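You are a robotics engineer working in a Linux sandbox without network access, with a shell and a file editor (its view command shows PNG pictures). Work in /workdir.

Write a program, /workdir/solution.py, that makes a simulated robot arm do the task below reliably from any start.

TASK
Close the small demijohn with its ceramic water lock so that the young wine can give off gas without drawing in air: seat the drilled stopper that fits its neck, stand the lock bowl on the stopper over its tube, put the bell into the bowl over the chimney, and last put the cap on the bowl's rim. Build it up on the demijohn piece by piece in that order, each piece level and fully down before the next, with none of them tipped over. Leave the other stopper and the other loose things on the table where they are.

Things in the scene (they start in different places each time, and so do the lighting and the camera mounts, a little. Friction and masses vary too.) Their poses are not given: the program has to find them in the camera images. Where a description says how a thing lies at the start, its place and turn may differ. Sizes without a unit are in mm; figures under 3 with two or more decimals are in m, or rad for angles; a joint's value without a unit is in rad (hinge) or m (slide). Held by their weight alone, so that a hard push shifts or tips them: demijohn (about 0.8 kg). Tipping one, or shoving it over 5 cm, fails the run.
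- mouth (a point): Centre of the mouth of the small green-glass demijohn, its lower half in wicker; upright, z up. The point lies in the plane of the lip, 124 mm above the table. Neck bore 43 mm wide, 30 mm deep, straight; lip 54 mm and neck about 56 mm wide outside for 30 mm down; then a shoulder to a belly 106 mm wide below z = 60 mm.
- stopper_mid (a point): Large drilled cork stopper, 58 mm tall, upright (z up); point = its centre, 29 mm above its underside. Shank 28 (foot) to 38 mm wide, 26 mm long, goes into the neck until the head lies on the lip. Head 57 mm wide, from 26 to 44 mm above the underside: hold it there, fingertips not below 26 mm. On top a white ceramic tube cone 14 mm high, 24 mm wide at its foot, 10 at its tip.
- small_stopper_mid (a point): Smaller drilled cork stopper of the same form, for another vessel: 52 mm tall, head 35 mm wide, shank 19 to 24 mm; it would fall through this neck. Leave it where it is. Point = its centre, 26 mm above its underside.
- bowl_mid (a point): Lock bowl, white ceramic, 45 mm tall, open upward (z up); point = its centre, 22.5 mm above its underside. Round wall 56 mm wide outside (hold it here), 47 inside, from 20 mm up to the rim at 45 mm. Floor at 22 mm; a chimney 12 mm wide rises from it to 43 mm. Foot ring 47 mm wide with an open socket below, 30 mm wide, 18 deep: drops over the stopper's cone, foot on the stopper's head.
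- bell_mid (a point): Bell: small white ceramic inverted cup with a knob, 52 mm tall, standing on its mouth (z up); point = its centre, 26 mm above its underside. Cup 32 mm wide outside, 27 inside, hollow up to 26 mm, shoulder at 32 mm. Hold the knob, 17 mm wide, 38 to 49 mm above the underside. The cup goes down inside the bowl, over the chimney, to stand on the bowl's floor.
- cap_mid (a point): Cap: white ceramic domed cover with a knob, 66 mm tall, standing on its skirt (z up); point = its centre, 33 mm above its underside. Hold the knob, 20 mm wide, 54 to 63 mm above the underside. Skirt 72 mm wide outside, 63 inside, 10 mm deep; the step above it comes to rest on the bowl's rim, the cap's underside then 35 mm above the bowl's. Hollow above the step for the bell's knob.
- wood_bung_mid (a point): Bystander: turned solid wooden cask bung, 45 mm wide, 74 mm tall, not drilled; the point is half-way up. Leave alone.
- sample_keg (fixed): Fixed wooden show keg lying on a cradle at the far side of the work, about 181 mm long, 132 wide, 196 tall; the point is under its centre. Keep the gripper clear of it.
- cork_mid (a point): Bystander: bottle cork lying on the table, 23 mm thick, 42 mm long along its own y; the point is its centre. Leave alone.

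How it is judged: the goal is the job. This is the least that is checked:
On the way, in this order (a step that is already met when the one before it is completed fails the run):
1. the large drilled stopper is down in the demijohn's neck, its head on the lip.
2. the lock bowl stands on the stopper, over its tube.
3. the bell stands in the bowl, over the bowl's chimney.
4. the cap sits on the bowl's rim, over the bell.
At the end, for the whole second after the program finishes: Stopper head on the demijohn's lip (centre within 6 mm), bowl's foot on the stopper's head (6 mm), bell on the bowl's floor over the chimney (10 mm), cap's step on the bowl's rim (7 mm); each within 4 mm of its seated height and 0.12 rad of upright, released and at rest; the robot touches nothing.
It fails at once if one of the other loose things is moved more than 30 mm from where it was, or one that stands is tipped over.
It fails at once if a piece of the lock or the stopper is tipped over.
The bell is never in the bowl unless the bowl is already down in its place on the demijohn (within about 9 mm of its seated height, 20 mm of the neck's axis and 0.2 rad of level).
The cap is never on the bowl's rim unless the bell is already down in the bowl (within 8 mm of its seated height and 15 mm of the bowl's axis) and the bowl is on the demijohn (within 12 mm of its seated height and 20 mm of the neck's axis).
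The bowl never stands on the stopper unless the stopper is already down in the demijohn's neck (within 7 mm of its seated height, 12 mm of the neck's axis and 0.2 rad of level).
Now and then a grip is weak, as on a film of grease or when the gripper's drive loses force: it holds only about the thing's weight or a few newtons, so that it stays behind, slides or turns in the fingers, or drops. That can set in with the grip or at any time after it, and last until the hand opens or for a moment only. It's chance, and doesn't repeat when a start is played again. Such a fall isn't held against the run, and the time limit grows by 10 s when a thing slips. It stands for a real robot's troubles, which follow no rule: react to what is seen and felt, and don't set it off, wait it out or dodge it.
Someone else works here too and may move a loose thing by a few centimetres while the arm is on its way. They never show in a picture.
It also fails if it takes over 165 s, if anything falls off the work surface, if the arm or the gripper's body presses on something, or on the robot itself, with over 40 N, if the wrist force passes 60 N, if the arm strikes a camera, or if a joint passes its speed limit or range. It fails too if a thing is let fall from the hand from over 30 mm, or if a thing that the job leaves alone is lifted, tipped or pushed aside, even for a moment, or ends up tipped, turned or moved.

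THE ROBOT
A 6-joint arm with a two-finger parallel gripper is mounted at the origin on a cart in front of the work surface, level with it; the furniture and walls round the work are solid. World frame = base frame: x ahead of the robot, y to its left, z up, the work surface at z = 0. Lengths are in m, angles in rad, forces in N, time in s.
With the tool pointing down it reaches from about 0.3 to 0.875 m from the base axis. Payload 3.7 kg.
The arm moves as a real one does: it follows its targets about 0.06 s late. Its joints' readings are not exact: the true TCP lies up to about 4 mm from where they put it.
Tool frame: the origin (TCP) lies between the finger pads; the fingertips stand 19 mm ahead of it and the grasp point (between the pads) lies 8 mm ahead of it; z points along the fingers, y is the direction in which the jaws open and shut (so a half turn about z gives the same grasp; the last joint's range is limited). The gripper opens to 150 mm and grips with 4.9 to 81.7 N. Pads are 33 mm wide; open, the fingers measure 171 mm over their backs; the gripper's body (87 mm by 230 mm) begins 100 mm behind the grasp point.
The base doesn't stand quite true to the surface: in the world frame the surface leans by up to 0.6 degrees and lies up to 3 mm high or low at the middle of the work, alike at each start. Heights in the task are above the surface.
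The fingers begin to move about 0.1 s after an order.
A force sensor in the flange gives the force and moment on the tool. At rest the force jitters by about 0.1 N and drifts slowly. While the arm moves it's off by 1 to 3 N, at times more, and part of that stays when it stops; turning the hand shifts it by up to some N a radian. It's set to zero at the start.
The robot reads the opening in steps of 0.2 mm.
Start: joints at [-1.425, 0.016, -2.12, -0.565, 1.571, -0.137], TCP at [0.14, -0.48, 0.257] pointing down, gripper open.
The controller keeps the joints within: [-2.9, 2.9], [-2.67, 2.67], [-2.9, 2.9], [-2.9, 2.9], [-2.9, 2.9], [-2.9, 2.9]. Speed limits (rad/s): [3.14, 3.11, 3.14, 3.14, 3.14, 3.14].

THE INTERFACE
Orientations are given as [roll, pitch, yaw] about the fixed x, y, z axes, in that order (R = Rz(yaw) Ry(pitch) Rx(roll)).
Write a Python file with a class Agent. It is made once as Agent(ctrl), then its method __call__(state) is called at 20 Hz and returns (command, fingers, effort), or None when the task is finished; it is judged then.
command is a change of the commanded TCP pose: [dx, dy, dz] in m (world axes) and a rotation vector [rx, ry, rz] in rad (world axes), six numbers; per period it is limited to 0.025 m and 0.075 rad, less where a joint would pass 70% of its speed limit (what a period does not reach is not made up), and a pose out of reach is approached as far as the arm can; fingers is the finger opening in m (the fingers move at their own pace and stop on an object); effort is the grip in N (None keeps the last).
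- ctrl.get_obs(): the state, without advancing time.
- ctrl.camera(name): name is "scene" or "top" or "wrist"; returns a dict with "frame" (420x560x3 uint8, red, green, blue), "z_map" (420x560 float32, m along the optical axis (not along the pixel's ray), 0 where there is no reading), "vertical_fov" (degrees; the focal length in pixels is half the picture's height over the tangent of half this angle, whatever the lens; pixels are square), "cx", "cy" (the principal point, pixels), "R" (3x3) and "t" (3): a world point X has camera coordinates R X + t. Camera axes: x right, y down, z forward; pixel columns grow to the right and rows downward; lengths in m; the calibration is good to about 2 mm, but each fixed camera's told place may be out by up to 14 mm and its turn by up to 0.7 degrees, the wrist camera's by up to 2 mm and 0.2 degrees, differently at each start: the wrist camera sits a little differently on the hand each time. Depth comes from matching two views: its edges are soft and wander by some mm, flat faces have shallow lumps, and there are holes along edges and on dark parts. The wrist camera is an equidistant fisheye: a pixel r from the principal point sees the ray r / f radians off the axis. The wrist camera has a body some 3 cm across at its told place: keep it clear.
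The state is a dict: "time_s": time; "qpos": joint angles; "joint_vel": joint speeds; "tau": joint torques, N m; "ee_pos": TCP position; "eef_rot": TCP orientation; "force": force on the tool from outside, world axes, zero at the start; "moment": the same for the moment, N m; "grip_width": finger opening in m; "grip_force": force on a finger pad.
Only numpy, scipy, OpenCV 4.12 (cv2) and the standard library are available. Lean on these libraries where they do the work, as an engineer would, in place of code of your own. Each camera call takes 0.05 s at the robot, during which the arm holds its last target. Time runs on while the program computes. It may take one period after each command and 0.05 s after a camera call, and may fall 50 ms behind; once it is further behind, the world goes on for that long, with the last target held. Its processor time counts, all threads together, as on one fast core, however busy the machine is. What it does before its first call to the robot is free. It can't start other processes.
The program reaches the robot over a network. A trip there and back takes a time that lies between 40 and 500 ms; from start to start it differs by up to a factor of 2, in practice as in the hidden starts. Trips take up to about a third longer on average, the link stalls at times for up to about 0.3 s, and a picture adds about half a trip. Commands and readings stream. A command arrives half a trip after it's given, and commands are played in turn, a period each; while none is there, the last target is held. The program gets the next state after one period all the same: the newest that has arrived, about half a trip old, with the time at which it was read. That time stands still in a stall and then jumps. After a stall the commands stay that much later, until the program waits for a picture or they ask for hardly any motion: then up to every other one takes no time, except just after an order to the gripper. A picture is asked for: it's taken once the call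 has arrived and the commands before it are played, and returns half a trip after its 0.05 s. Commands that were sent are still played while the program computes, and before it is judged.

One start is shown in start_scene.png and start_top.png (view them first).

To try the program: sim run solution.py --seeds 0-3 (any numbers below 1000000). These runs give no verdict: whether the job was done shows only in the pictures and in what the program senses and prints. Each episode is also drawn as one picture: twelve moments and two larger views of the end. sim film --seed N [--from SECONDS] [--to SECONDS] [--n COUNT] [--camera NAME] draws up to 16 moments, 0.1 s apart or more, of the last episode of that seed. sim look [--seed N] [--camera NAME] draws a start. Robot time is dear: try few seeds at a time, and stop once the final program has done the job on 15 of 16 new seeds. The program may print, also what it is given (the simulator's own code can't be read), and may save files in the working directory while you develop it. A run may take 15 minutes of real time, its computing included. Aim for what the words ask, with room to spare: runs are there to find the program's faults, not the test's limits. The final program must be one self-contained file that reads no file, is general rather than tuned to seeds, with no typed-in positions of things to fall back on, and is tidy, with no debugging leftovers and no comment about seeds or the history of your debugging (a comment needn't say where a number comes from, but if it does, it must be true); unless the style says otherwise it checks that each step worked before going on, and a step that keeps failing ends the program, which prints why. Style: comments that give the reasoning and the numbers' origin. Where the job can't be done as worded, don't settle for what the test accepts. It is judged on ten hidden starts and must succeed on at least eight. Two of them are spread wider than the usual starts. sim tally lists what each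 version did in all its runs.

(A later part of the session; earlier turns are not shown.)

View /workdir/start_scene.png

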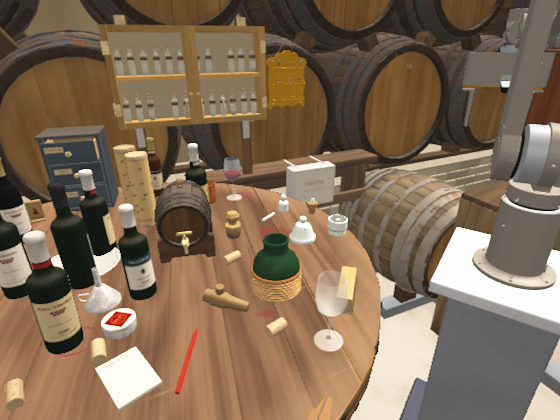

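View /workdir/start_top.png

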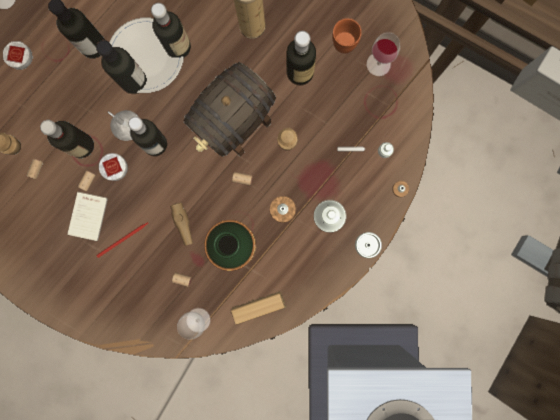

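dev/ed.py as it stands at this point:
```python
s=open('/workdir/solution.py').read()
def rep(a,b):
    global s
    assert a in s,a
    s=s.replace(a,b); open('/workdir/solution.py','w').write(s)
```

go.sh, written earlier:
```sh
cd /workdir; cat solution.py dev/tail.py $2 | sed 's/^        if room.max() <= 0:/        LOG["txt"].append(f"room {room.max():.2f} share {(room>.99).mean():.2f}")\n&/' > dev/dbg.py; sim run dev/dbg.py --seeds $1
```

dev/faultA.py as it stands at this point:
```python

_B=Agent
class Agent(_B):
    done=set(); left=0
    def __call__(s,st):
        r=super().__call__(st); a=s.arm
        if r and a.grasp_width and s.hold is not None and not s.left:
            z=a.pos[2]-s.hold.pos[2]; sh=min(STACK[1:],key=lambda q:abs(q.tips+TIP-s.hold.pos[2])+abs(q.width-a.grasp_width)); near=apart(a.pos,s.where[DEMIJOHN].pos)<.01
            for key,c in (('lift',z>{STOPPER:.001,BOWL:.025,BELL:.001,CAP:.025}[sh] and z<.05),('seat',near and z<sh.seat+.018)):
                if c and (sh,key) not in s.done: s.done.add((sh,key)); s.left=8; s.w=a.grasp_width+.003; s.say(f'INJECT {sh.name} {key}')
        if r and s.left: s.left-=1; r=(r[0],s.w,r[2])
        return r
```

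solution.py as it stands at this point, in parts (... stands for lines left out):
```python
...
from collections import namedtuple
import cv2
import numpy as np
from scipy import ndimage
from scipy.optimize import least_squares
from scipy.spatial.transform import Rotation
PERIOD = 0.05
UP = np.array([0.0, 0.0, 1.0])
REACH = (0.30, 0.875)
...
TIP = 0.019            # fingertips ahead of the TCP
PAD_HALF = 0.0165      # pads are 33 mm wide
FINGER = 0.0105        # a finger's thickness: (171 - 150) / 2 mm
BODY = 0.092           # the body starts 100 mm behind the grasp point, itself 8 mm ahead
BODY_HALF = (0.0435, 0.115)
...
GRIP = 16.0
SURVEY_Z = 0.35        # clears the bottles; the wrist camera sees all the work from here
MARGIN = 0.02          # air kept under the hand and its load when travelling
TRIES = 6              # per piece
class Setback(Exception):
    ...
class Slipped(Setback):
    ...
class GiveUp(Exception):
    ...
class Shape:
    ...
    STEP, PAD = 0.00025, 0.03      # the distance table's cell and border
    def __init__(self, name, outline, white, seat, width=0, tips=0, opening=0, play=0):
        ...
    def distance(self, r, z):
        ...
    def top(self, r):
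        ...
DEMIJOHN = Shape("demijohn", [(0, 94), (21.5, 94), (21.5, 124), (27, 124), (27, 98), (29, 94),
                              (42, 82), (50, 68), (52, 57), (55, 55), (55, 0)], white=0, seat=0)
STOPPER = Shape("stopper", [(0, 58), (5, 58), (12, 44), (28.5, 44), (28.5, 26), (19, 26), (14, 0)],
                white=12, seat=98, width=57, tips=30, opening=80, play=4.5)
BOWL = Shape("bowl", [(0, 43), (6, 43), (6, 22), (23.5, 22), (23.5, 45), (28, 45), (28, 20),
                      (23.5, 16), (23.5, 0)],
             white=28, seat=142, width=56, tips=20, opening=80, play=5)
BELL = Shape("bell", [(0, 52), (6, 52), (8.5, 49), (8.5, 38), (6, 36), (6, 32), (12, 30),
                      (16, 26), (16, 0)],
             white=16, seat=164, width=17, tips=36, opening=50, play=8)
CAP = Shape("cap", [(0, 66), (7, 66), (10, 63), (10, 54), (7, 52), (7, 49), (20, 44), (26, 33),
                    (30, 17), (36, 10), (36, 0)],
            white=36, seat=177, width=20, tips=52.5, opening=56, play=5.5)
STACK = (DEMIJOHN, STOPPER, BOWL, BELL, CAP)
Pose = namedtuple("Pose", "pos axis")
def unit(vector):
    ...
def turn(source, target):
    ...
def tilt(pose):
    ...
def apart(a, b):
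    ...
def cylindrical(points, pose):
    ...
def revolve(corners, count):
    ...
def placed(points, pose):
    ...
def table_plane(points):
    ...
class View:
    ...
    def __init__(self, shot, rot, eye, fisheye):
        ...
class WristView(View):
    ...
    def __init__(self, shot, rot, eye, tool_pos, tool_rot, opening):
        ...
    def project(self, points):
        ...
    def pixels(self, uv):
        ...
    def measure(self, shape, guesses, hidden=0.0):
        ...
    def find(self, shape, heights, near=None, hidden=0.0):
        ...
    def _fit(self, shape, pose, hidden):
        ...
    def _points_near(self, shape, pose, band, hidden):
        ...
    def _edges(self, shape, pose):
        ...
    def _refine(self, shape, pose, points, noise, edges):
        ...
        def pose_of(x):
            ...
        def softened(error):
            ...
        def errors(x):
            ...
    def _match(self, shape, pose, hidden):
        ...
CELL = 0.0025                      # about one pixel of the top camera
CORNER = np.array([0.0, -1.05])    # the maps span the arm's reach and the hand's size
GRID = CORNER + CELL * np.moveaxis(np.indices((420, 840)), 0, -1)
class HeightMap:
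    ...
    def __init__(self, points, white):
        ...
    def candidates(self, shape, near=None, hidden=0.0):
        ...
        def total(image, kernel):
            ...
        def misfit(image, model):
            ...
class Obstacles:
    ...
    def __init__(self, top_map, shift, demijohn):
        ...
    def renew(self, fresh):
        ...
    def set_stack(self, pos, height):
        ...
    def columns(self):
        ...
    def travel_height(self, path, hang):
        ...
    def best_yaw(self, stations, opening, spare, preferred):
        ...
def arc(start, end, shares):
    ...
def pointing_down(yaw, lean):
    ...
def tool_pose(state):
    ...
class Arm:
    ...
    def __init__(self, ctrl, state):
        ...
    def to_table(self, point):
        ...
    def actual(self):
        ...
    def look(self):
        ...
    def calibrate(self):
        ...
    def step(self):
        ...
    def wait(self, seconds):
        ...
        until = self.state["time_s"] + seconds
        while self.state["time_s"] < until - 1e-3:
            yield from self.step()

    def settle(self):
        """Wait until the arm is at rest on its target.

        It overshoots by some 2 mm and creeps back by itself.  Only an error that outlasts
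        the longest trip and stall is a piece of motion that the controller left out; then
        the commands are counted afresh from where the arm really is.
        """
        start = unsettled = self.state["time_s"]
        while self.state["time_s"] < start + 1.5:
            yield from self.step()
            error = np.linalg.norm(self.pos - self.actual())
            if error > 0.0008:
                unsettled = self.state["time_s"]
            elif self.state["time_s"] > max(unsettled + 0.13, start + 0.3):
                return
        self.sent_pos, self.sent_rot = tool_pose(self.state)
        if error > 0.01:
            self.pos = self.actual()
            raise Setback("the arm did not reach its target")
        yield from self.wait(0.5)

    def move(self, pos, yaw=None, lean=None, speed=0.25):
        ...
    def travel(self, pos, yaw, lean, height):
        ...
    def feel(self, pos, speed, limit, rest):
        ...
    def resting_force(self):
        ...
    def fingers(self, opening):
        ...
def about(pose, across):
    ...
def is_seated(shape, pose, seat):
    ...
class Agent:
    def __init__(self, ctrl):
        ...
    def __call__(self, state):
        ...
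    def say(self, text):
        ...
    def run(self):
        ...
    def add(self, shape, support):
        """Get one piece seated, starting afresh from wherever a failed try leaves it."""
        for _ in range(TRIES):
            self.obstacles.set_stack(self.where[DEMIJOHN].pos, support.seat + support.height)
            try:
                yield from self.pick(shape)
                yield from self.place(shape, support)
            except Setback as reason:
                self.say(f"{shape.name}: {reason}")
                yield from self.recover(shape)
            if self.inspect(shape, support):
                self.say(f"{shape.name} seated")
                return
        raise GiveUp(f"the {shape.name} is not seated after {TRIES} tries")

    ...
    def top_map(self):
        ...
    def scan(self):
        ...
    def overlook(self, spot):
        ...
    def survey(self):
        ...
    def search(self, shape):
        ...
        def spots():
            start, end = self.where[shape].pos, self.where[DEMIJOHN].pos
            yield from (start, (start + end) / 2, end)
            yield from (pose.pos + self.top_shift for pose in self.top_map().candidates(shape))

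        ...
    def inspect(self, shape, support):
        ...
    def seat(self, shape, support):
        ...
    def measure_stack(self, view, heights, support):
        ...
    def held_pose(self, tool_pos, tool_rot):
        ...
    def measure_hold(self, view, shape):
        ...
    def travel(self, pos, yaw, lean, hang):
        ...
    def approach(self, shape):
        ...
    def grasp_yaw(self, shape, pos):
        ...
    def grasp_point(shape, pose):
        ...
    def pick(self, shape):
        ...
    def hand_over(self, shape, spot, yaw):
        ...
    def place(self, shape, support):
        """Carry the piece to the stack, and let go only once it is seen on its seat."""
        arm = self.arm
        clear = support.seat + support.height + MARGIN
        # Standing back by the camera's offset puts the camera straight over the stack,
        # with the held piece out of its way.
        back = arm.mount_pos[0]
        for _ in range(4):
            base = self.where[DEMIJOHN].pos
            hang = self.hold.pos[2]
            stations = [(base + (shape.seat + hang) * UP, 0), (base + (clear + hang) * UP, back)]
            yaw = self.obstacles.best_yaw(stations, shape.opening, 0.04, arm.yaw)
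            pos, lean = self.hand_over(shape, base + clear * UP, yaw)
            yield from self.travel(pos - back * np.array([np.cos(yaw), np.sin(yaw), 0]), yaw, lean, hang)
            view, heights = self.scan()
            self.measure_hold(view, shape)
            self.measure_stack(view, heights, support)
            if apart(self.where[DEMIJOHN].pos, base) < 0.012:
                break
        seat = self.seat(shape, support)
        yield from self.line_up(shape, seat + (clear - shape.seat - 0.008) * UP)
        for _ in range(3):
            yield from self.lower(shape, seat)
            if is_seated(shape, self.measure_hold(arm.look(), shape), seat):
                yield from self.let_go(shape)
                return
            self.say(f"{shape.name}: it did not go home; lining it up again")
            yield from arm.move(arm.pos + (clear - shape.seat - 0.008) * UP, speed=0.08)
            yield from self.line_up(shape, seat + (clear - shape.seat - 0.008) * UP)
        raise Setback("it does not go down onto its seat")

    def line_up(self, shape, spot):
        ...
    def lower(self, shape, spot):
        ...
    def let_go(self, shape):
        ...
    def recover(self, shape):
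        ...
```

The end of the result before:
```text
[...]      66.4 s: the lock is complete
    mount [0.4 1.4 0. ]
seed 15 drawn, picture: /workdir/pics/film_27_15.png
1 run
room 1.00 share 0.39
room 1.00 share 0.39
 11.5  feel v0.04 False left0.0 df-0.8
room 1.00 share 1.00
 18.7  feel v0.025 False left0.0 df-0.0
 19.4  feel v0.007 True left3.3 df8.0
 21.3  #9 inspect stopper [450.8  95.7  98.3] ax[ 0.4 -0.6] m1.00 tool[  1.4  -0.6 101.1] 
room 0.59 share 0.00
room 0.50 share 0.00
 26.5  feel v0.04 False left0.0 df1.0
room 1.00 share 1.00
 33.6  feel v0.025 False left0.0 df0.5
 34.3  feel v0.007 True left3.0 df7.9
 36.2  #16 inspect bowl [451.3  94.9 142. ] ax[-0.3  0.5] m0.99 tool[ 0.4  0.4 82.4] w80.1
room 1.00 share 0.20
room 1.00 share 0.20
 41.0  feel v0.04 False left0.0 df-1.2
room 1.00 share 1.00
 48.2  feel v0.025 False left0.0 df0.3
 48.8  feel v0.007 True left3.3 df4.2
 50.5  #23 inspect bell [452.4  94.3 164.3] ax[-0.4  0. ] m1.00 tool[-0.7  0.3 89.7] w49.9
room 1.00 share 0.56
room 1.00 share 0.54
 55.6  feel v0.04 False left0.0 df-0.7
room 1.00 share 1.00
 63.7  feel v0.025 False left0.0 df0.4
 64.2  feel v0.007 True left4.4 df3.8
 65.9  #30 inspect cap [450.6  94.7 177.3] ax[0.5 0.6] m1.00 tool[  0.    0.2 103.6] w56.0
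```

```bash
cd /workdir; PYTHONPATH=dev python3 - <<'E'
from ed import rep
rep("""            yield from self.travel(pos - back * np.array([np.cos(yaw), np.sin(yaw), 0]), yaw, lean, hang)
""","""            pos -= back * np.array([np.cos(yaw), np.sin(yaw), 0])
            yield from self.travel(pos, yaw, lean, hang)
""")
rep("""        yield from self.line_up(shape, seat + (clear - shape.seat - 0.008) * UP)
        for _ in range(3):
""","""        rise = (clear - shape.seat - 0.008) * UP    # leaves 12 mm over the stack's top
        for _ in range(3):
            yield from self.line_up(shape, seat + rise)
""")
rep("""it did not go home; lining it up again")
            yield from arm.move(arm.pos + (clear - shape.seat - 0.008) * UP, speed=0.08)
            yield from self.line_up(shape, seat + (clear - shape.seat - 0.008) * UP)
""","""it did not go home; lifting it off")
            yield from arm.move(arm.pos + rise, speed=0.08)
""")
rep("""                self.say(f"{shape.name} seated")
""","""                pose, seat = self.where[shape], self.seat(shape, support)
                self.say(f"{shape.name} seated: {1000 * apart(pose.pos, seat):.1f} mm off centre, "
                         f"{1000 * (pose.pos - seat)[2]:+.1f} mm in height, {tilt(pose):.2f} rad")
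""")
E
cat > dev/faultC.py <<'E'

_B=Agent
class Agent(_B):
    done=set(); left=0
    def __call__(s,st):
        r=super().__call__(st); a=s.arm
        if r and a.grasp_width and s.hold is not None and not s.left:
            sh=min(STACK[1:],key=lambda q:abs(q.tips+TIP-s.hold.pos[2])+abs(q.width-a.grasp_width))
            if sh in (BOWL,CAP) and apart(a.pos,s.where[sh].pos)>.012 and sh not in s.done: s.done.add(sh); s.left=8; s.w=a.grasp_width+.003; s.say(f'INJECT {sh.name}')
        if r and s.left: s.left-=1; r=(r[0],s.w,r[2])
        return r
E
sh dev/go.sh 20 dev/faultC.py; grep -A22 INJECT dev/log/022.txt | cut -c1-100
```

```text
seed 20: ran (49.31 s, 1.22 s of it while the program computed)
  peaks (forces smoothed over 0.04 s; joint_speed as a share of its limit): {'wrist_N': 10.65, 'joint_speed': 0.49}; upsets: ['stopper was moved 26 mm at 7.8 s']
  printed:
    dev/log/022
     22.4 s: stopper seated: 0.3 mm off centre, +0.4 mm in height, 0.01 rad
     30.8 s: INJECT bowl
     31.7 s: bowl: it slipped out of the fingers
     47.7 s: giving up: the bowl is nowhere to be seen standing upright
    mount [ 0.6 -0.5  0. ]
seed 20 drawn, picture: /workdir/pics/film_28_20.png
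1 run
>>> INJECT bowl
>>> bowl: it slipped out of the fingers
 33.5  #13 inspect bowl 
room 1.00 share 0.07
 36.2  #14 approach bowl 
 36.2  #14 find bowl 
 36.2  #14 find bowl 
 36.2  #14 find bowl 
 39.1  #15 find bowl 
 39.1  #15 find bowl 
 39.1  #15 find bowl 
 40.5  #16 find bowl 
 40.5  #16 find bowl 
 40.5  #16 find bowl 
 41.9  #17 find bowl 
 41.9  #17 find bowl 
 41.9  #17 find bowl 
 44.6  #18 find bowl 
 44.6  #18 find bowl 
 44.6  #18 find bowl 
 46.0  #19 find bowl 
 46.0  #19 find bowl 
 46.0  #19 find bowl
```

View /workdir/pics/film_28_20.png

```bash
cd /workdir; head -16 dev/log/022.txt | cut -c1-120
```

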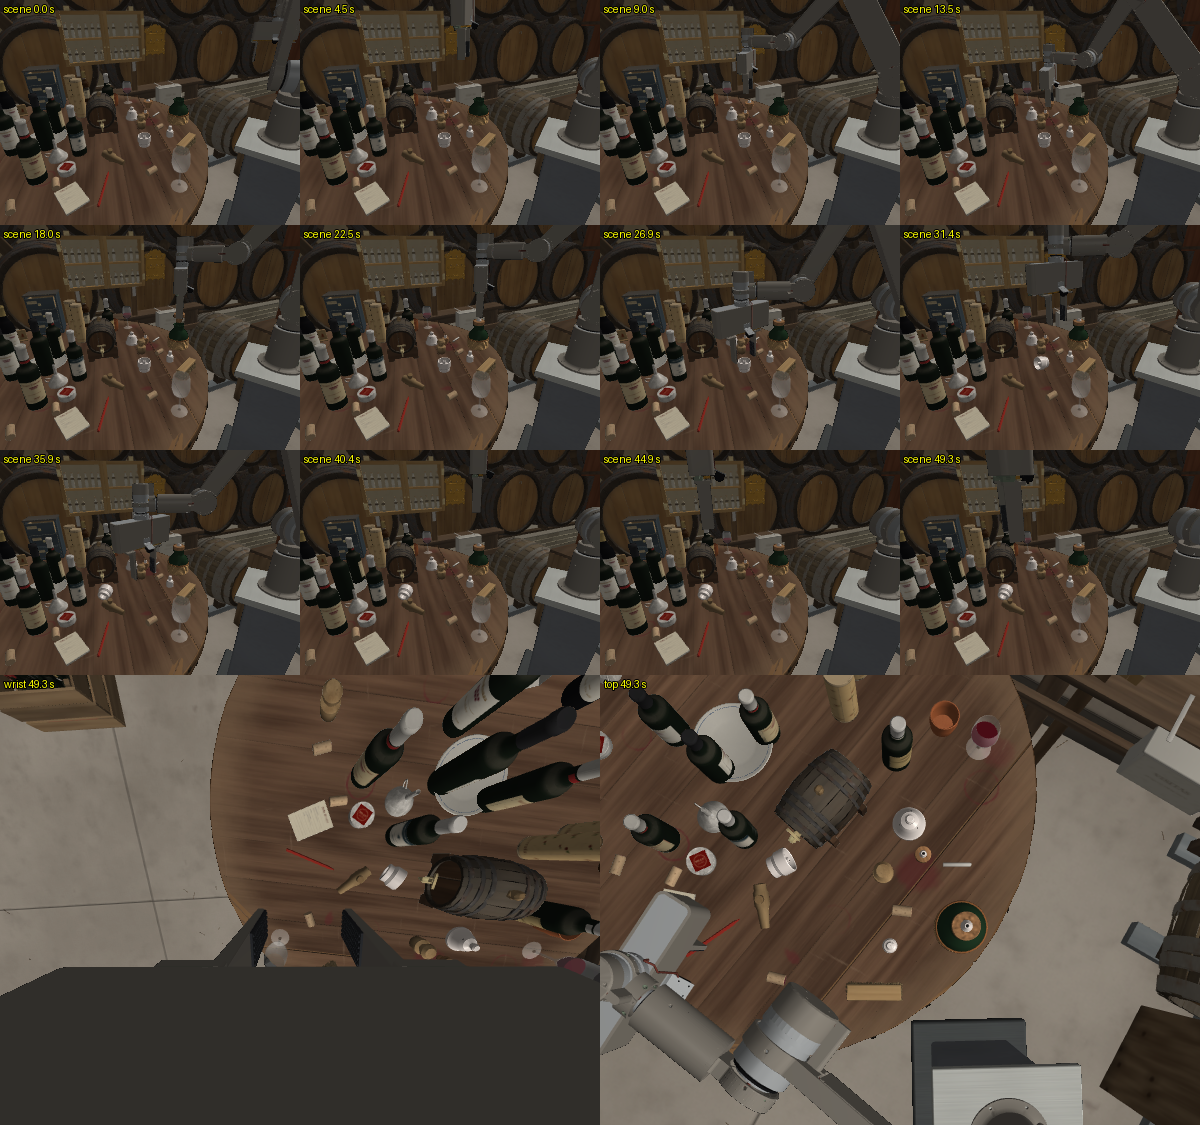

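```text
  6.3  #1 find demijohn [447.2  92.9   0.5] ax[-0. -0.] m1.00 tool[-69.2  54.5 347.4] w80.1 gf0.0
  6.3  #1 find stopper [681.4  30.8   0.4] ax[-1.2  1.4] m0.99 tool[133.  188.  348.5] w80.1 gf0.0
  6.3  #1 find bowl [471.4 361.4   0.4] ax[-0.5 -1.2] m0.97 tool[  39.3 -192.3  344.8] w80.1 gf0.0
  6.3  #1 find bell [412.9 243.1  -0.6] ax[-2.  -2.2] m0.97 tool[-53.8 -98.8 346.9] w80.1 gf0.0
  6.3  #1 find cap [674.4 193.9  -0.5] ax[0.4 2.5] m1.00 tool[178.4  31.1 347.7] w80.1 gf0.0
room 1.00 share 0.46
  9.3  #2 approach stopper 
  9.3  #2 find stopper [660.4  47.3   1.4] ax[ 1.1 -0.2] m1.00 tool[-14.  -22.2 126. ] w80.1 gf0.0
room 1.00 share 0.56
 10.5  #3 approach stopper [660.5  46.9   1.3] ax[0.7 0.7] m1.00 tool[ -0.4   0.4 127.2] w80.1 gf0.0
room 1.00 share 0.56
 11.5  #4 approach stopper [660.5  47.1   1.4] ax[0.9 0.1] m1.00 tool[ 0.  -0.2 86.9] w80.1 gf0.0
 12.9  feel v0.04 False left0.0 df-0.4
 14.3  #5 measure_hold stopper [661.3  47.3  10.4] ax[0.6 0.7] m1.00 tool[ 0.3  0.1 48.2] w56.4 gf16.0
room 1.00 share 1.00
 16.9  #6 measure_hold stopper [380.4  64.  144.2] ax[-0.1  0.6] m1.00 tool[ 0.6  0.2 48.1] w56.4 gf16.0
```

```bash
cd /workdir; PYTHONPATH=dev python3 - <<'E'
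from ed import rep
rep("""            yield from (pose.pos + self.top_shift for pose in self.top_map().candidates(shape))
""","""            # It always names some places; those far from that way are other things.
            yield from (pose.pos + self.top_shift for pose in self.top_map().candidates(shape)
                        if apart(pose.pos, (start + end) / 2) < 0.3)
""")
import numpy as np
np.set_printoptions(precision=2,suppress=True,linewidth=200)
a=np.load('dev/log/022.npy');a=a[(a[:,0]>3.8)&(a[:,0]<6.4)];print(np.c_[a[:,0],(a[:,4:7]-a[:,1:4])*1e3][::3])
E
```

```text
[[  3.85  10.26 -75.42  -0.13]
 [  3.99  11.72 -59.94  -0.14]
 [  4.14   9.35 -39.74  -0.13]
 [  4.3    4.01 -16.99  -0.1 ]
 [  4.43   0.81  -4.35   0.32]
 [  4.6   -0.08  -0.59   0.57]
 [  4.75  -0.01  -0.58   0.63]
 [  4.89   0.03  -0.54   0.7 ]
 [  5.05   0.05  -0.52   0.71]
 [  5.19   0.07  -0.52   0.72]
 [  5.33   0.07  -0.5    0.72]
 [  5.5    0.07  -0.51   0.73]
 [  5.65   0.09  -0.51   0.75]
 [  5.79   0.08  -0.51   0.73]
 [  5.95   0.07  -0.5    0.73]
 [  6.09   0.33  -0.46   0.15]
 [  6.25   0.35  -0.46  -0.01]]
```

```bash
cd /workdir; PYTHONPATH=dev python3 - <<'E'
from ed import rep
rep("""Only an error that outlasts
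        the longest trip and stall is a piece of motion that the controller left out; then
        the commands are counted afresh from where the arm really is.""","""Only if an error outlasts
        the longest trip and stall (friction, or motion that the controller left out) are
        the commands counted afresh from where the arm really is.""")
E
sim run solution.py --seeds 100-107 | grep -v printed; sim run solution.py --seeds 108-115 | grep -v printed
```

```text
seed 100: ran (64.93 s, 0.64 s of it while the program computed)
  peaks (forces smoothed over 0.04 s; joint_speed as a share of its limit): {'wrist_N': 7.45, 'joint_speed': 0.37}
     19.7 s: stopper seated: 0.2 mm off centre, +0.3 mm in height, 0.01 rad
     33.9 s: bowl seated: 0.3 mm off centre, -0.2 mm in height, 0.01 rad
     47.6 s: bell seated: 0.7 mm off centre, +0.1 mm in height, 0.01 rad
     63.0 s: cap seated: 0.6 mm off centre, +0.9 mm in height, 0.02 rad
     63.6 s: the lock is complete
seed 101: ran (71.19 s, 0.68 s of it while the program computed)
  peaks (forces smoothed over 0.04 s; joint_speed as a share of its limit): {'wrist_N': 5.93, 'joint_speed': 0.4}
     21.2 s: stopper seated: 0.5 mm off centre, +0.1 mm in height, 0.01 rad
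     38.0 s: bowl seated: 0.7 mm off centre, -0.2 mm in height, 0.02 rad
     52.3 s: bell seated: 0.6 mm off centre, +0.1 mm in height, 0.01 rad
     69.2 s: cap seated: 0.3 mm off centre, +0.8 mm in height, 0.02 rad
     69.8 s: the lock is complete
seed 102: ran (82.38 s, 0.76 s of it while the program computed)
  peaks (forces smoothed over 0.04 s; joint_speed as a share of its limit): {'wrist_N': 26.82, 'joint_speed': 0.44}; upsets: ['stopper was moved 26 mm at 6.2 s']
     23.2 s: stopper seated: 0.5 mm off centre, +0.2 mm in height, 0.01 rad
     30.5 s: bowl: it slid or turned in the fingers
     45.9 s: bowl seated: 0.4 mm off centre, -0.2 mm in height, 0.02 rad
     61.8 s: bell seated: 0.9 mm off centre, +0.1 mm in height, 0.02 rad
     80.4 s: cap seated: 0.6 mm off centre, +0.9 mm in height, 0.02 rad
     81.0 s: the lock is complete
seed 103: ran (72.9 s, 0.57 s of it while the program computed)
  peaks (forces smoothed over 0.04 s; joint_speed as a share of its limit): {'wrist_N': 8.91, 'joint_speed': 0.46}; upsets: ['stopper was moved 18 mm at 6.3 s']
     23.0 s: stopper seated: 0.3 mm off centre, +0.2 mm in height, 0.01 rad
     38.7 s: bowl seated: 0.6 mm off centre, -0.1 mm in height, 0.01 rad
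     54.1 s: bell seated: 0.5 mm off centre, -0.0 mm in height, 0.02 rad
     70.9 s: cap seated: 0.3 mm off centre, +0.7 mm in height, 0.01 rad
     71.5 s: the lock is complete
seed 104: ran (71.13 s, 0.63 s of it while the program computed)
  peaks (forces smoothed over 0.04 s; joint_speed as a share of its limit): {'wrist_N': 10.09, 'joint_speed': 0.42}
     22.4 s: stopper seated: 0.4 mm off centre, +0.1 mm in height, 0.02 rad
     37.9 s: bowl seated: 0.9 mm off centre, -0.5 mm in height, 0.00 rad
     52.9 s: bell seated: 0.3 mm off centre, -0.3 mm in height, 0.01 rad
     69.1 s: cap seated: 0.1 mm off centre, +1.0 mm in height, 0.01 rad
     69.7 s: the lock is complete
seed 105: ran (67.25 s, 0.72 s of it while the program computed)
  peaks (forces smoothed over 0.04 s; joint_speed as a share of its limit): {'wrist_N': 9.66, 'joint_speed': 0.38}; upsets: ['stopper was moved 29 mm at 6.0 s']
     21.8 s: stopper seated: 0.1 mm off centre, +0.0 mm in height, 0.01 rad
     36.2 s: bowl seated: 0.6 mm off centre, -0.3 mm in height, 0.01 rad
     51.0 s: bell seated: 0.4 mm off centre, -0.2 mm in height, 0.03 rad
     65.3 s: cap seated: 0.3 mm off centre, +0.7 mm in height, 0.03 rad
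     65.9 s: the lock is complete
seed 106: ran (70.61 s, 0.62 s of it while the program computed)
  peaks (forces smoothed over 0.04 s; joint_speed as a share of its limit): {'wrist_N': 11.58, 'joint_speed': 0.48}
     21.6 s: stopper seated: 0.2 mm off centre, +0.2 mm in height, 0.01 rad
     36.2 s: bowl seated: 0.4 mm off centre, -0.3 mm in height, 0.01 rad
     53.5 s: bell seated: 0.5 mm off centre, -0.1 mm in height, 0.02 rad
     68.7 s: cap seated: 0.4 mm off centre, +1.1 mm in height, 0.02 rad
     69.2 s: the lock is complete
seed 107: ran (74.75 s, 0.62 s of it while the program computed)
  peaks (forces smoothed over 0.04 s; joint_speed as a share of its limit): {'wrist_N': 13.32, 'joint_speed': 0.37}
     20.5 s: stopper seated: 0.3 mm off centre, -0.0 mm in height, 0.01 rad
     35.8 s: bowl seated: 1.3 mm off centre, -0.3 mm in height, 0.00 rad
     50.5 s: bell seated: 0.3 mm off centre, -0.1 mm in height, 0.01 rad
     57.4 s: cap: it slipped out of the fingers
     72.8 s: cap seated: 0.5 mm off centre, +1.0 mm in height, 0.01 rad
     73.4 s: the lock is complete
seed 100 drawn, picture: /workdir/pics/film_36_100.png
seed 101 drawn, picture: /workdir/pics/film_36_101.png
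seed 102 drawn, picture: /workdir/pics/film_36_102.png
seed 103 drawn, picture: /workdir/pics/film_36_103.png
seed 104 drawn, picture: /workdir/pics/film_36_104.png
seed 105 drawn, picture: /workdir/pics/film_36_105.png
seed 106 drawn, picture: /workdir/pics/film_36_106.png
seed 107 drawn, picture: /workdir/pics/film_36_107.png
8 run
seed 108: ran (72.26 s, 0.72 s of it while the program computed)
  peaks (forces smoothed over 0.04 s; joint_speed as a share of its limit): {'wrist_N': 9.77, 'joint_speed': 0.47}; upsets: ['stopper was moved 27 mm at 5.9 s']
     22.4 s: stopper seated: 0.3 mm off centre, -0.0 mm in height, 0.01 rad
     38.9 s: bowl seated: 1.2 mm off centre, -0.4 mm in height, 0.00 rad
     53.0 s: bell seated: 0.9 mm off centre, -0.2 mm in height, 0.00 rad
     70.2 s: cap seated: 0.1 mm off centre, +0.4 mm in height, 0.01 rad
     70.8 s: the lock is complete
seed 109: ran (70.26 s, 0.62 s of it while the program computed)
  peaks (forces smoothed over 0.04 s; joint_speed as a share of its limit): {'wrist_N': 6.74, 'joint_speed': 0.47}
     21.9 s: stopper seated: 0.2 mm off centre, +0.1 mm in height, 0.02 rad
     35.5 s: bowl seated: 0.3 mm off centre, -0.3 mm in height, 0.01 rad
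     52.6 s: bell seated: 0.8 mm off centre, -0.0 mm in height, 0.02 rad
     68.3 s: cap seated: 0.3 mm off centre, +1.1 mm in height, 0.02 rad
     68.8 s: the lock is complete
seed 110: ran (75.94 s, 0.64 s of it while the program computed)
  peaks (forces smoothed over 0.04 s; joint_speed as a share of its limit): {'wrist_N': 7.91, 'joint_speed': 0.49}
     23.1 s: stopper seated: 0.1 mm off centre, +0.1 mm in height, 0.01 rad
     39.1 s: bowl seated: 0.4 mm off centre, -0.5 mm in height, 0.02 rad
     57.5 s: bell seated: 1.5 mm off centre, +0.1 mm in height, 0.02 rad
     73.9 s: cap seated: 0.7 mm off centre, +0.7 mm in height, 0.01 rad
     74.5 s: the lock is complete
seed 111: ran (79.98 s, 0.62 s of it while the program computed)
  peaks (forces smoothed over 0.04 s; joint_speed as a share of its limit): {'wrist_N': 38.79, 'joint_speed': 0.34}
     20.8 s: stopper seated: 0.1 mm off centre, -0.0 mm in height, 0.01 rad
     34.7 s: bowl seated: 0.4 mm off centre, -0.4 mm in height, 0.01 rad
     49.1 s: bell seated: 0.5 mm off centre, -0.3 mm in height, 0.03 rad
     55.5 s: cap: it slipped out of the fingers
     61.2 s: cap: it slipped out of the fingers
     78.0 s: cap seated: 0.4 mm off centre, +0.6 mm in height, 0.01 rad
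     78.6 s: the lock is complete
seed 112: ran (70.87 s, 0.58 s of it while the program computed)
  peaks (forces smoothed over 0.04 s; joint_speed as a share of its limit): {'wrist_N': 9.34, 'joint_speed': 0.43}
     21.8 s: stopper seated: 0.5 mm off centre, +0.2 mm in height, 0.01 rad
     38.1 s: bowl seated: 0.5 mm off centre, -0.3 mm in height, 0.01 rad
     52.6 s: bell seated: 1.0 mm off centre, +0.1 mm in height, 0.01 rad
     68.9 s: cap seated: 0.1 mm off centre, +0.8 mm in height, 0.02 rad
     69.5 s: the lock is complete
seed 113: ran (66.83 s, 0.62 s of it while the program computed)
  peaks (forces smoothed over 0.04 s; joint_speed as a share of its limit): {'wrist_N': 12.17, 'joint_speed': 0.31}
     20.7 s: stopper seated: 0.3 mm off centre, +0.3 mm in height, 0.01 rad
     34.3 s: bowl seated: 1.3 mm off centre, -0.3 mm in height, 0.01 rad
     48.6 s: bell seated: 0.6 mm off centre, +0.1 mm in height, 0.01 rad
     64.8 s: cap seated: 0.5 mm off centre, +1.2 mm in height, 0.02 rad
     65.4 s: the lock is complete
seed 114: ran (71.19 s, 0.62 s of it while the program computed)
  peaks (forces smoothed over 0.04 s; joint_speed as a share of its limit): {'wrist_N': 7.73, 'joint_speed': 0.36}
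     21.9 s: stopper seated: 0.3 mm off centre, +0.1 mm in height, 0.02 rad
     38.0 s: bowl seated: 1.1 mm off centre, -0.5 mm in height, 0.01 rad
     52.6 s: bell seated: 0.4 mm off centre, -0.2 mm in height, 0.01 rad
     69.2 s: cap seated: 0.5 mm off centre, +0.6 mm in height, 0.01 rad
     69.8 s: the lock is complete
seed 115: ran (67.85 s, 0.53 s of it while the program computed)
  peaks (forces smoothed over 0.04 s; joint_speed as a share of its limit): {'wrist_N': 11.49, 'joint_speed': 0.36}
     20.6 s: stopper seated: 0.6 mm off centre, +0.1 mm in height, 0.01 rad
     36.6 s: bowl seated: 0.2 mm off centre, -0.4 mm in height, 0.01 rad
     50.8 s: bell seated: 0.1 mm off centre, -0.1 mm in height, 0.01 rad
     65.9 s: cap seated: 0.2 mm off centre, +1.2 mm in height, 0.02 rad
     66.5 s: the lock is complete
seed 108 drawn, picture: /workdir/pics/film_44_108.png
seed 109 drawn, picture: /workdir/pics/film_44_109.png
seed 110 drawn, picture: /workdir/pics/film_44_110.png
seed 111 drawn, picture: /workdir/pics/film_44_111.png
seed 112 drawn, picture: /workdir/pics/film_44_112.png
seed 113 drawn, picture: /workdir/pics/film_44_113.png
seed 114 drawn, picture: /workdir/pics/film_44_114.png
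seed 115 drawn, picture: /workdir/pics/film_44_115.png
8 run
```

```bash
cd /workdir; sim film --seed 111 --from 54.3 --to 55.9 --n 8 --camera wrist; sim film --seed 111 --from 60.0 --to 61.6 --n 8 --camera wrist; python3 - <<'E'
import cv2,glob,numpy as np
p=sorted(glob.glob('pics/part_*111*'));print(p);cv2.imwrite('dev/m2.png',np.vstack([cv2.imread(f) for f in p]))
im=[]
for s in range(100,116):
    a=cv2.imread(glob.glob(f'pics/film_*_{s}.png')[0])
    im.append(np.hstack([cv2.resize(a[70:190,70:220],(250,200)),cv2.resize(a[520:640,970:1120],(250,200)),cv2.resize(a[845:945,260:345],(170,200))]))
im+=[im[0]*0]*2
cv2.imwrite('dev/m.png',np.vstack([np.hstack(im[i:i+3]) for i in range(0,18,3)]))
E
```

View /workdir/dev/m2.png

View /workdir/dev/m.png

```text
picture: /workdir/pics/part_1_111.png
picture: /workdir/pics/part_2_111.png
['pics/part_1_111.png', 'pics/part_2_111.png']
```

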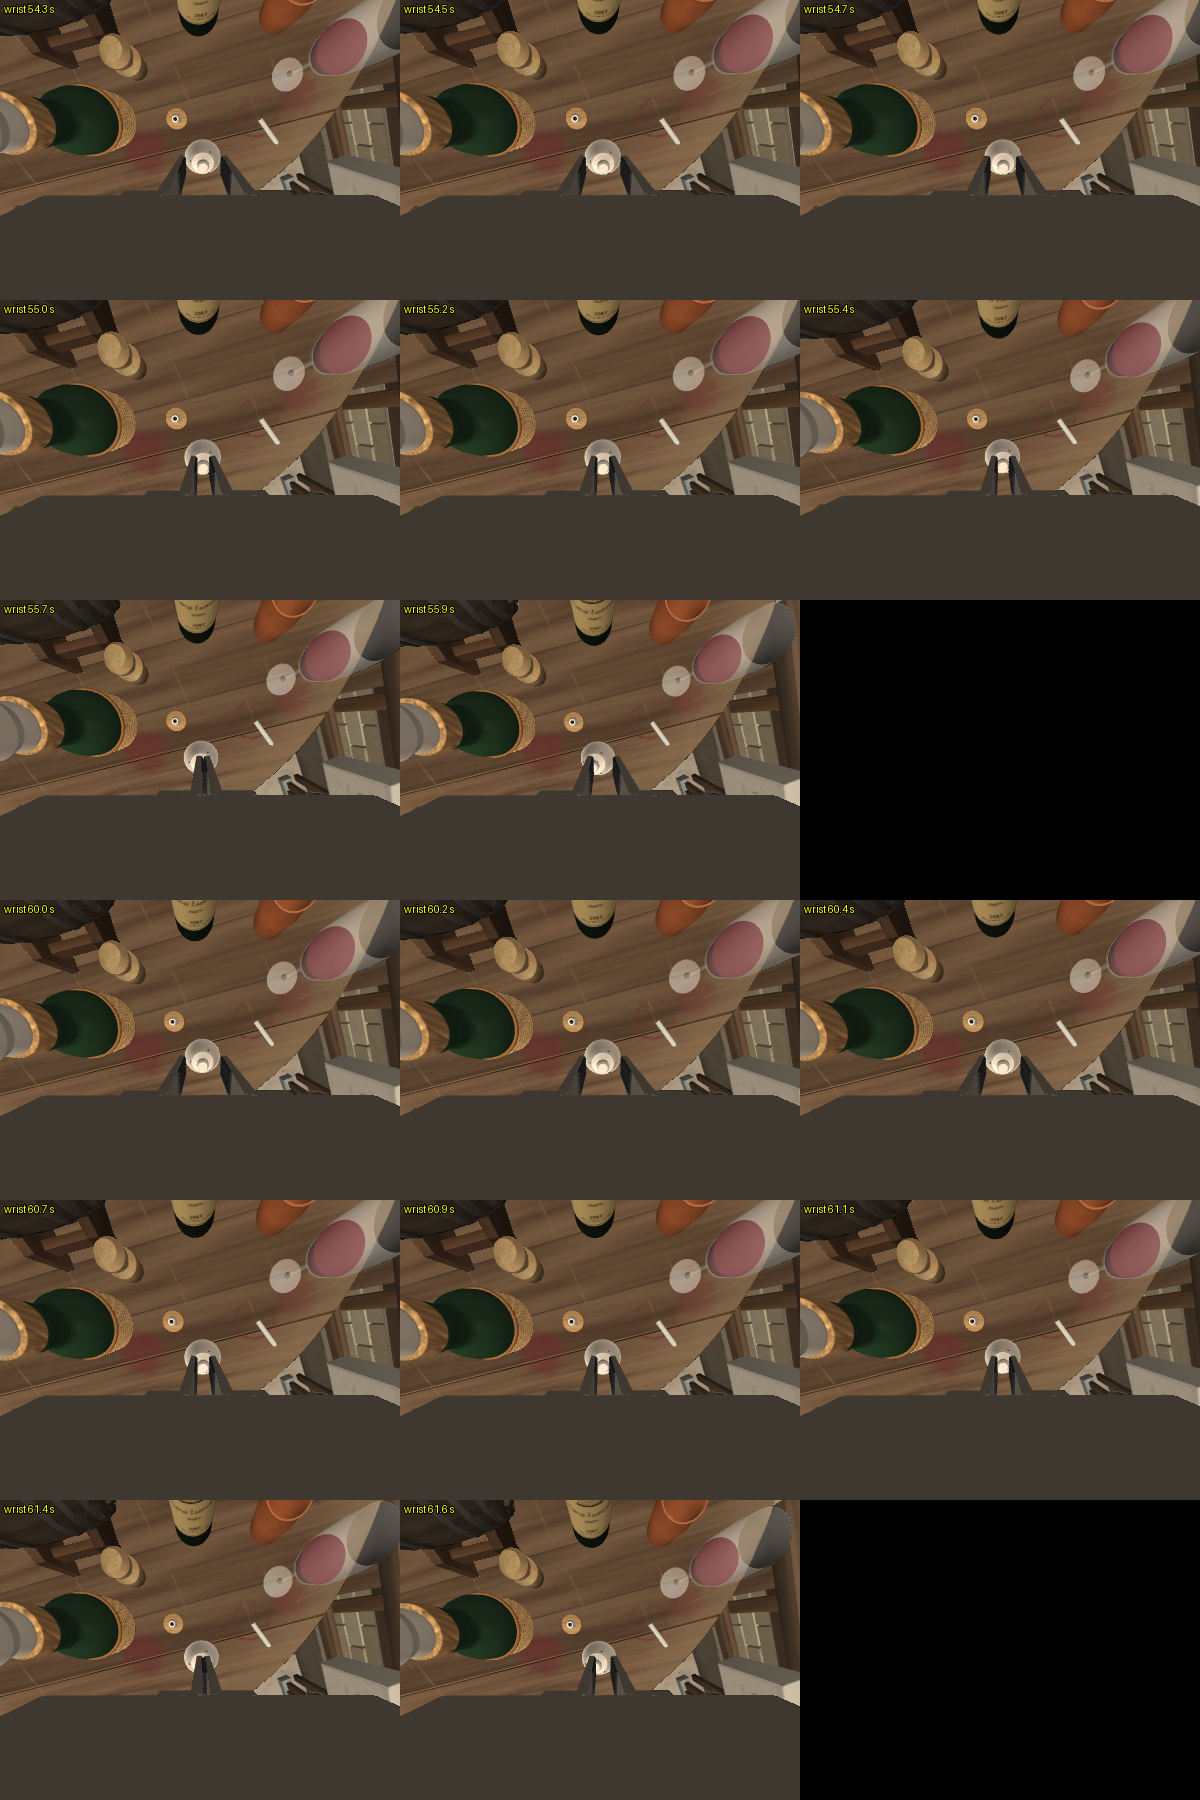

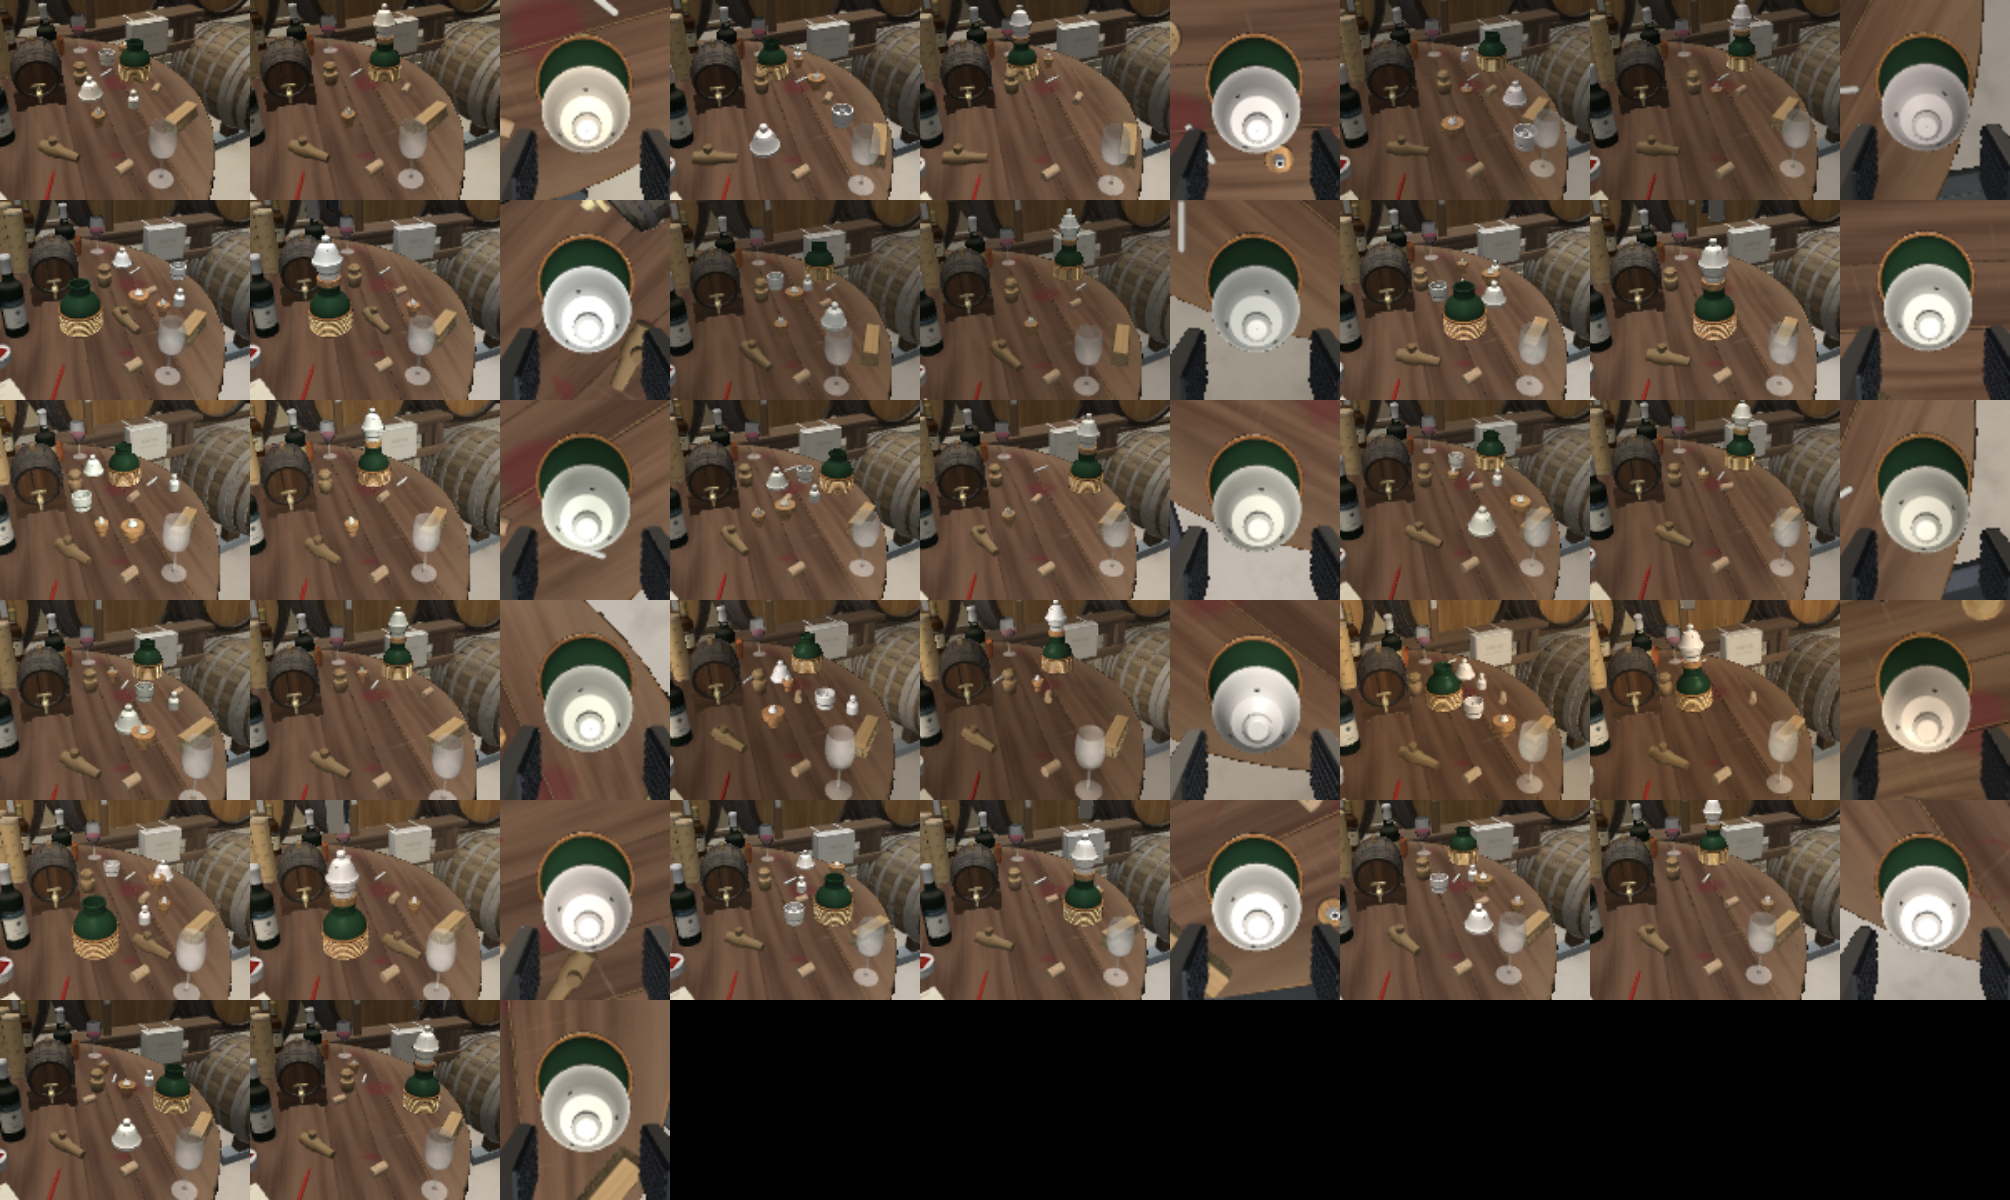

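```bash
cd /workdir; sh dev/go.sh 111; sed -n '/bell seated/,$p' dev/log/023.txt | cut -c1-125 | head -12; sim tally; grep -n -i -E "seed|debug|open\(|pickle" solution.py
```

```text
seed 111: ran (66.85 s, 0.65 s of it while the program computed)
  peaks (forces smoothed over 0.04 s; joint_speed as a share of its limit): {'wrist_N': 8.9, 'joint_speed': 0.34}
  printed:
    dev/log/023
     20.8 s: stopper seated: 0.2 mm off centre, -0.0 mm in height, 0.01 rad
     35.0 s: bowl seated: 0.3 mm off centre, -0.3 mm in height, 0.00 rad
     49.5 s: bell seated: 0.6 mm off centre, -0.2 mm in height, 0.03 rad
     64.9 s: cap seated: 0.3 mm off centre, +0.8 mm in height, 0.01 rad
     65.5 s: the lock is complete
    mount [ 1.1 -0.6  0. ]
seed 111 drawn, picture: /workdir/pics/film_45_111.png
1 run
>>> bell seated: 0.6 mm off centre, -0.2 mm in height, 0.03 rad
room 1.00 share 0.95
 52.4  #23 approach cap [631.7  73.7  -0.8] ax[-0.  -0.7] m1.00 tool[  0.3  -0.6 135.4] w56.0 gf0.0
room 1.00 share 0.95
 53.8  #24 approach cap [631.7  73.5  -0.8] ax[-0.1  0. ] m1.00 tool[ 0.3 -0.  94.5] w56.0 gf0.0
 54.8  feel v0.04 False left0.0 df-0.5
 56.3  #25 measure_hold cap [632.3  73.5   8.2] ax[0.3 0. ] m1.00 tool[ 0.4  0.2 70.4] w18.9 gf16.0
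room 1.00 share 1.00
 58.9  #26 measure_hold cap [524.9 218.1 234.5] ax[0.3 0.8] m1.00 tool[ 0.5  0.2 70.4] w18.9 gf16.0
 58.9  #26 measure_stack demijohn [584.1 261.   -0.5] ax[0. 0.] m1.00 tool[ 73.7  -0.4 305.4] w18.9 gf16.0
 58.9  #26 measure_stack bowl [583.1 259.8 140.3] ax[-0.2  2. ] m1.00 tool[ 72.1   0.  164.6] w18.9 gf16.0
 60.2  #27 measure_hold cap [583.  260.3 225.8] ax[-0.4  0.7] m1.00 tool[ 0.6  0.3 70.6] w18.9 gf16.0
version 1, dev/probe0.py: 4 runs, on seeds 0-3; peak wrist force 0 N, highest fall 0 mm, largest shift of a thing to be left alone 0 mm
version 2, dev/probe1.py: 1 runs, on seeds 0; peak wrist force 3 N, highest fall 0 mm, largest shift of a thing to be left alone 0 mm
version 3, dev/dbg.py: 1 runs, on seeds 0; peak wrist force 9 N, highest fall 0 mm, largest shift of a thing to be left alone 0 mm
version 4, dev/dbg.py: 4 runs, on seeds 1-4; peak wrist force 20 N, highest fall 0 mm, largest shift of a thing to be left alone 0 mm
version 5, dev/dbg.py: 6 runs, on seeds 3,5-9; peak wrist force 11 N, highest fall 0 mm, largest shift of a thing to be left alone 0 mm
version 6, dev/dbg.py: 8 runs, on seeds 10-17; peak wrist force 10 N, highest fall 0 mm, largest shift of a thing to be left alone 0 mm
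version 7, dev/dbg.py: 1 runs, on seeds 18; peak wrist force 32 N, highest fall 12 mm, largest shift of a thing to be left alone 0 mm
version 8, dev/dbg.py: 1 runs, on seeds 19; peak wrist force 24 N, highest fall 0 mm, largest shift of a thing to be left alone 0 mm
version 9, dev/dbg.py: 1 runs, on seeds 15; peak wrist force 12 N, highest fall 0 mm, largest shift of a thing to be left alone 0 mm
version 10, dev/dbg.py: 1 runs, on seeds 20; peak wrist force 11 N, highest fall 143 mm, largest shift of a thing to be left alone 0 mm
version 11, solution.py as it stands: 16 runs, on seeds 100-115; peak wrist force 39 N, highest fall 6 mm, largest shift of a thing to be left alone 0 mm
version 12, dev/dbg.py: 1 runs, on seeds 111; peak wrist force 9 N, highest fall 0 mm, largest shift of a thing to be left alone 0 mm
```

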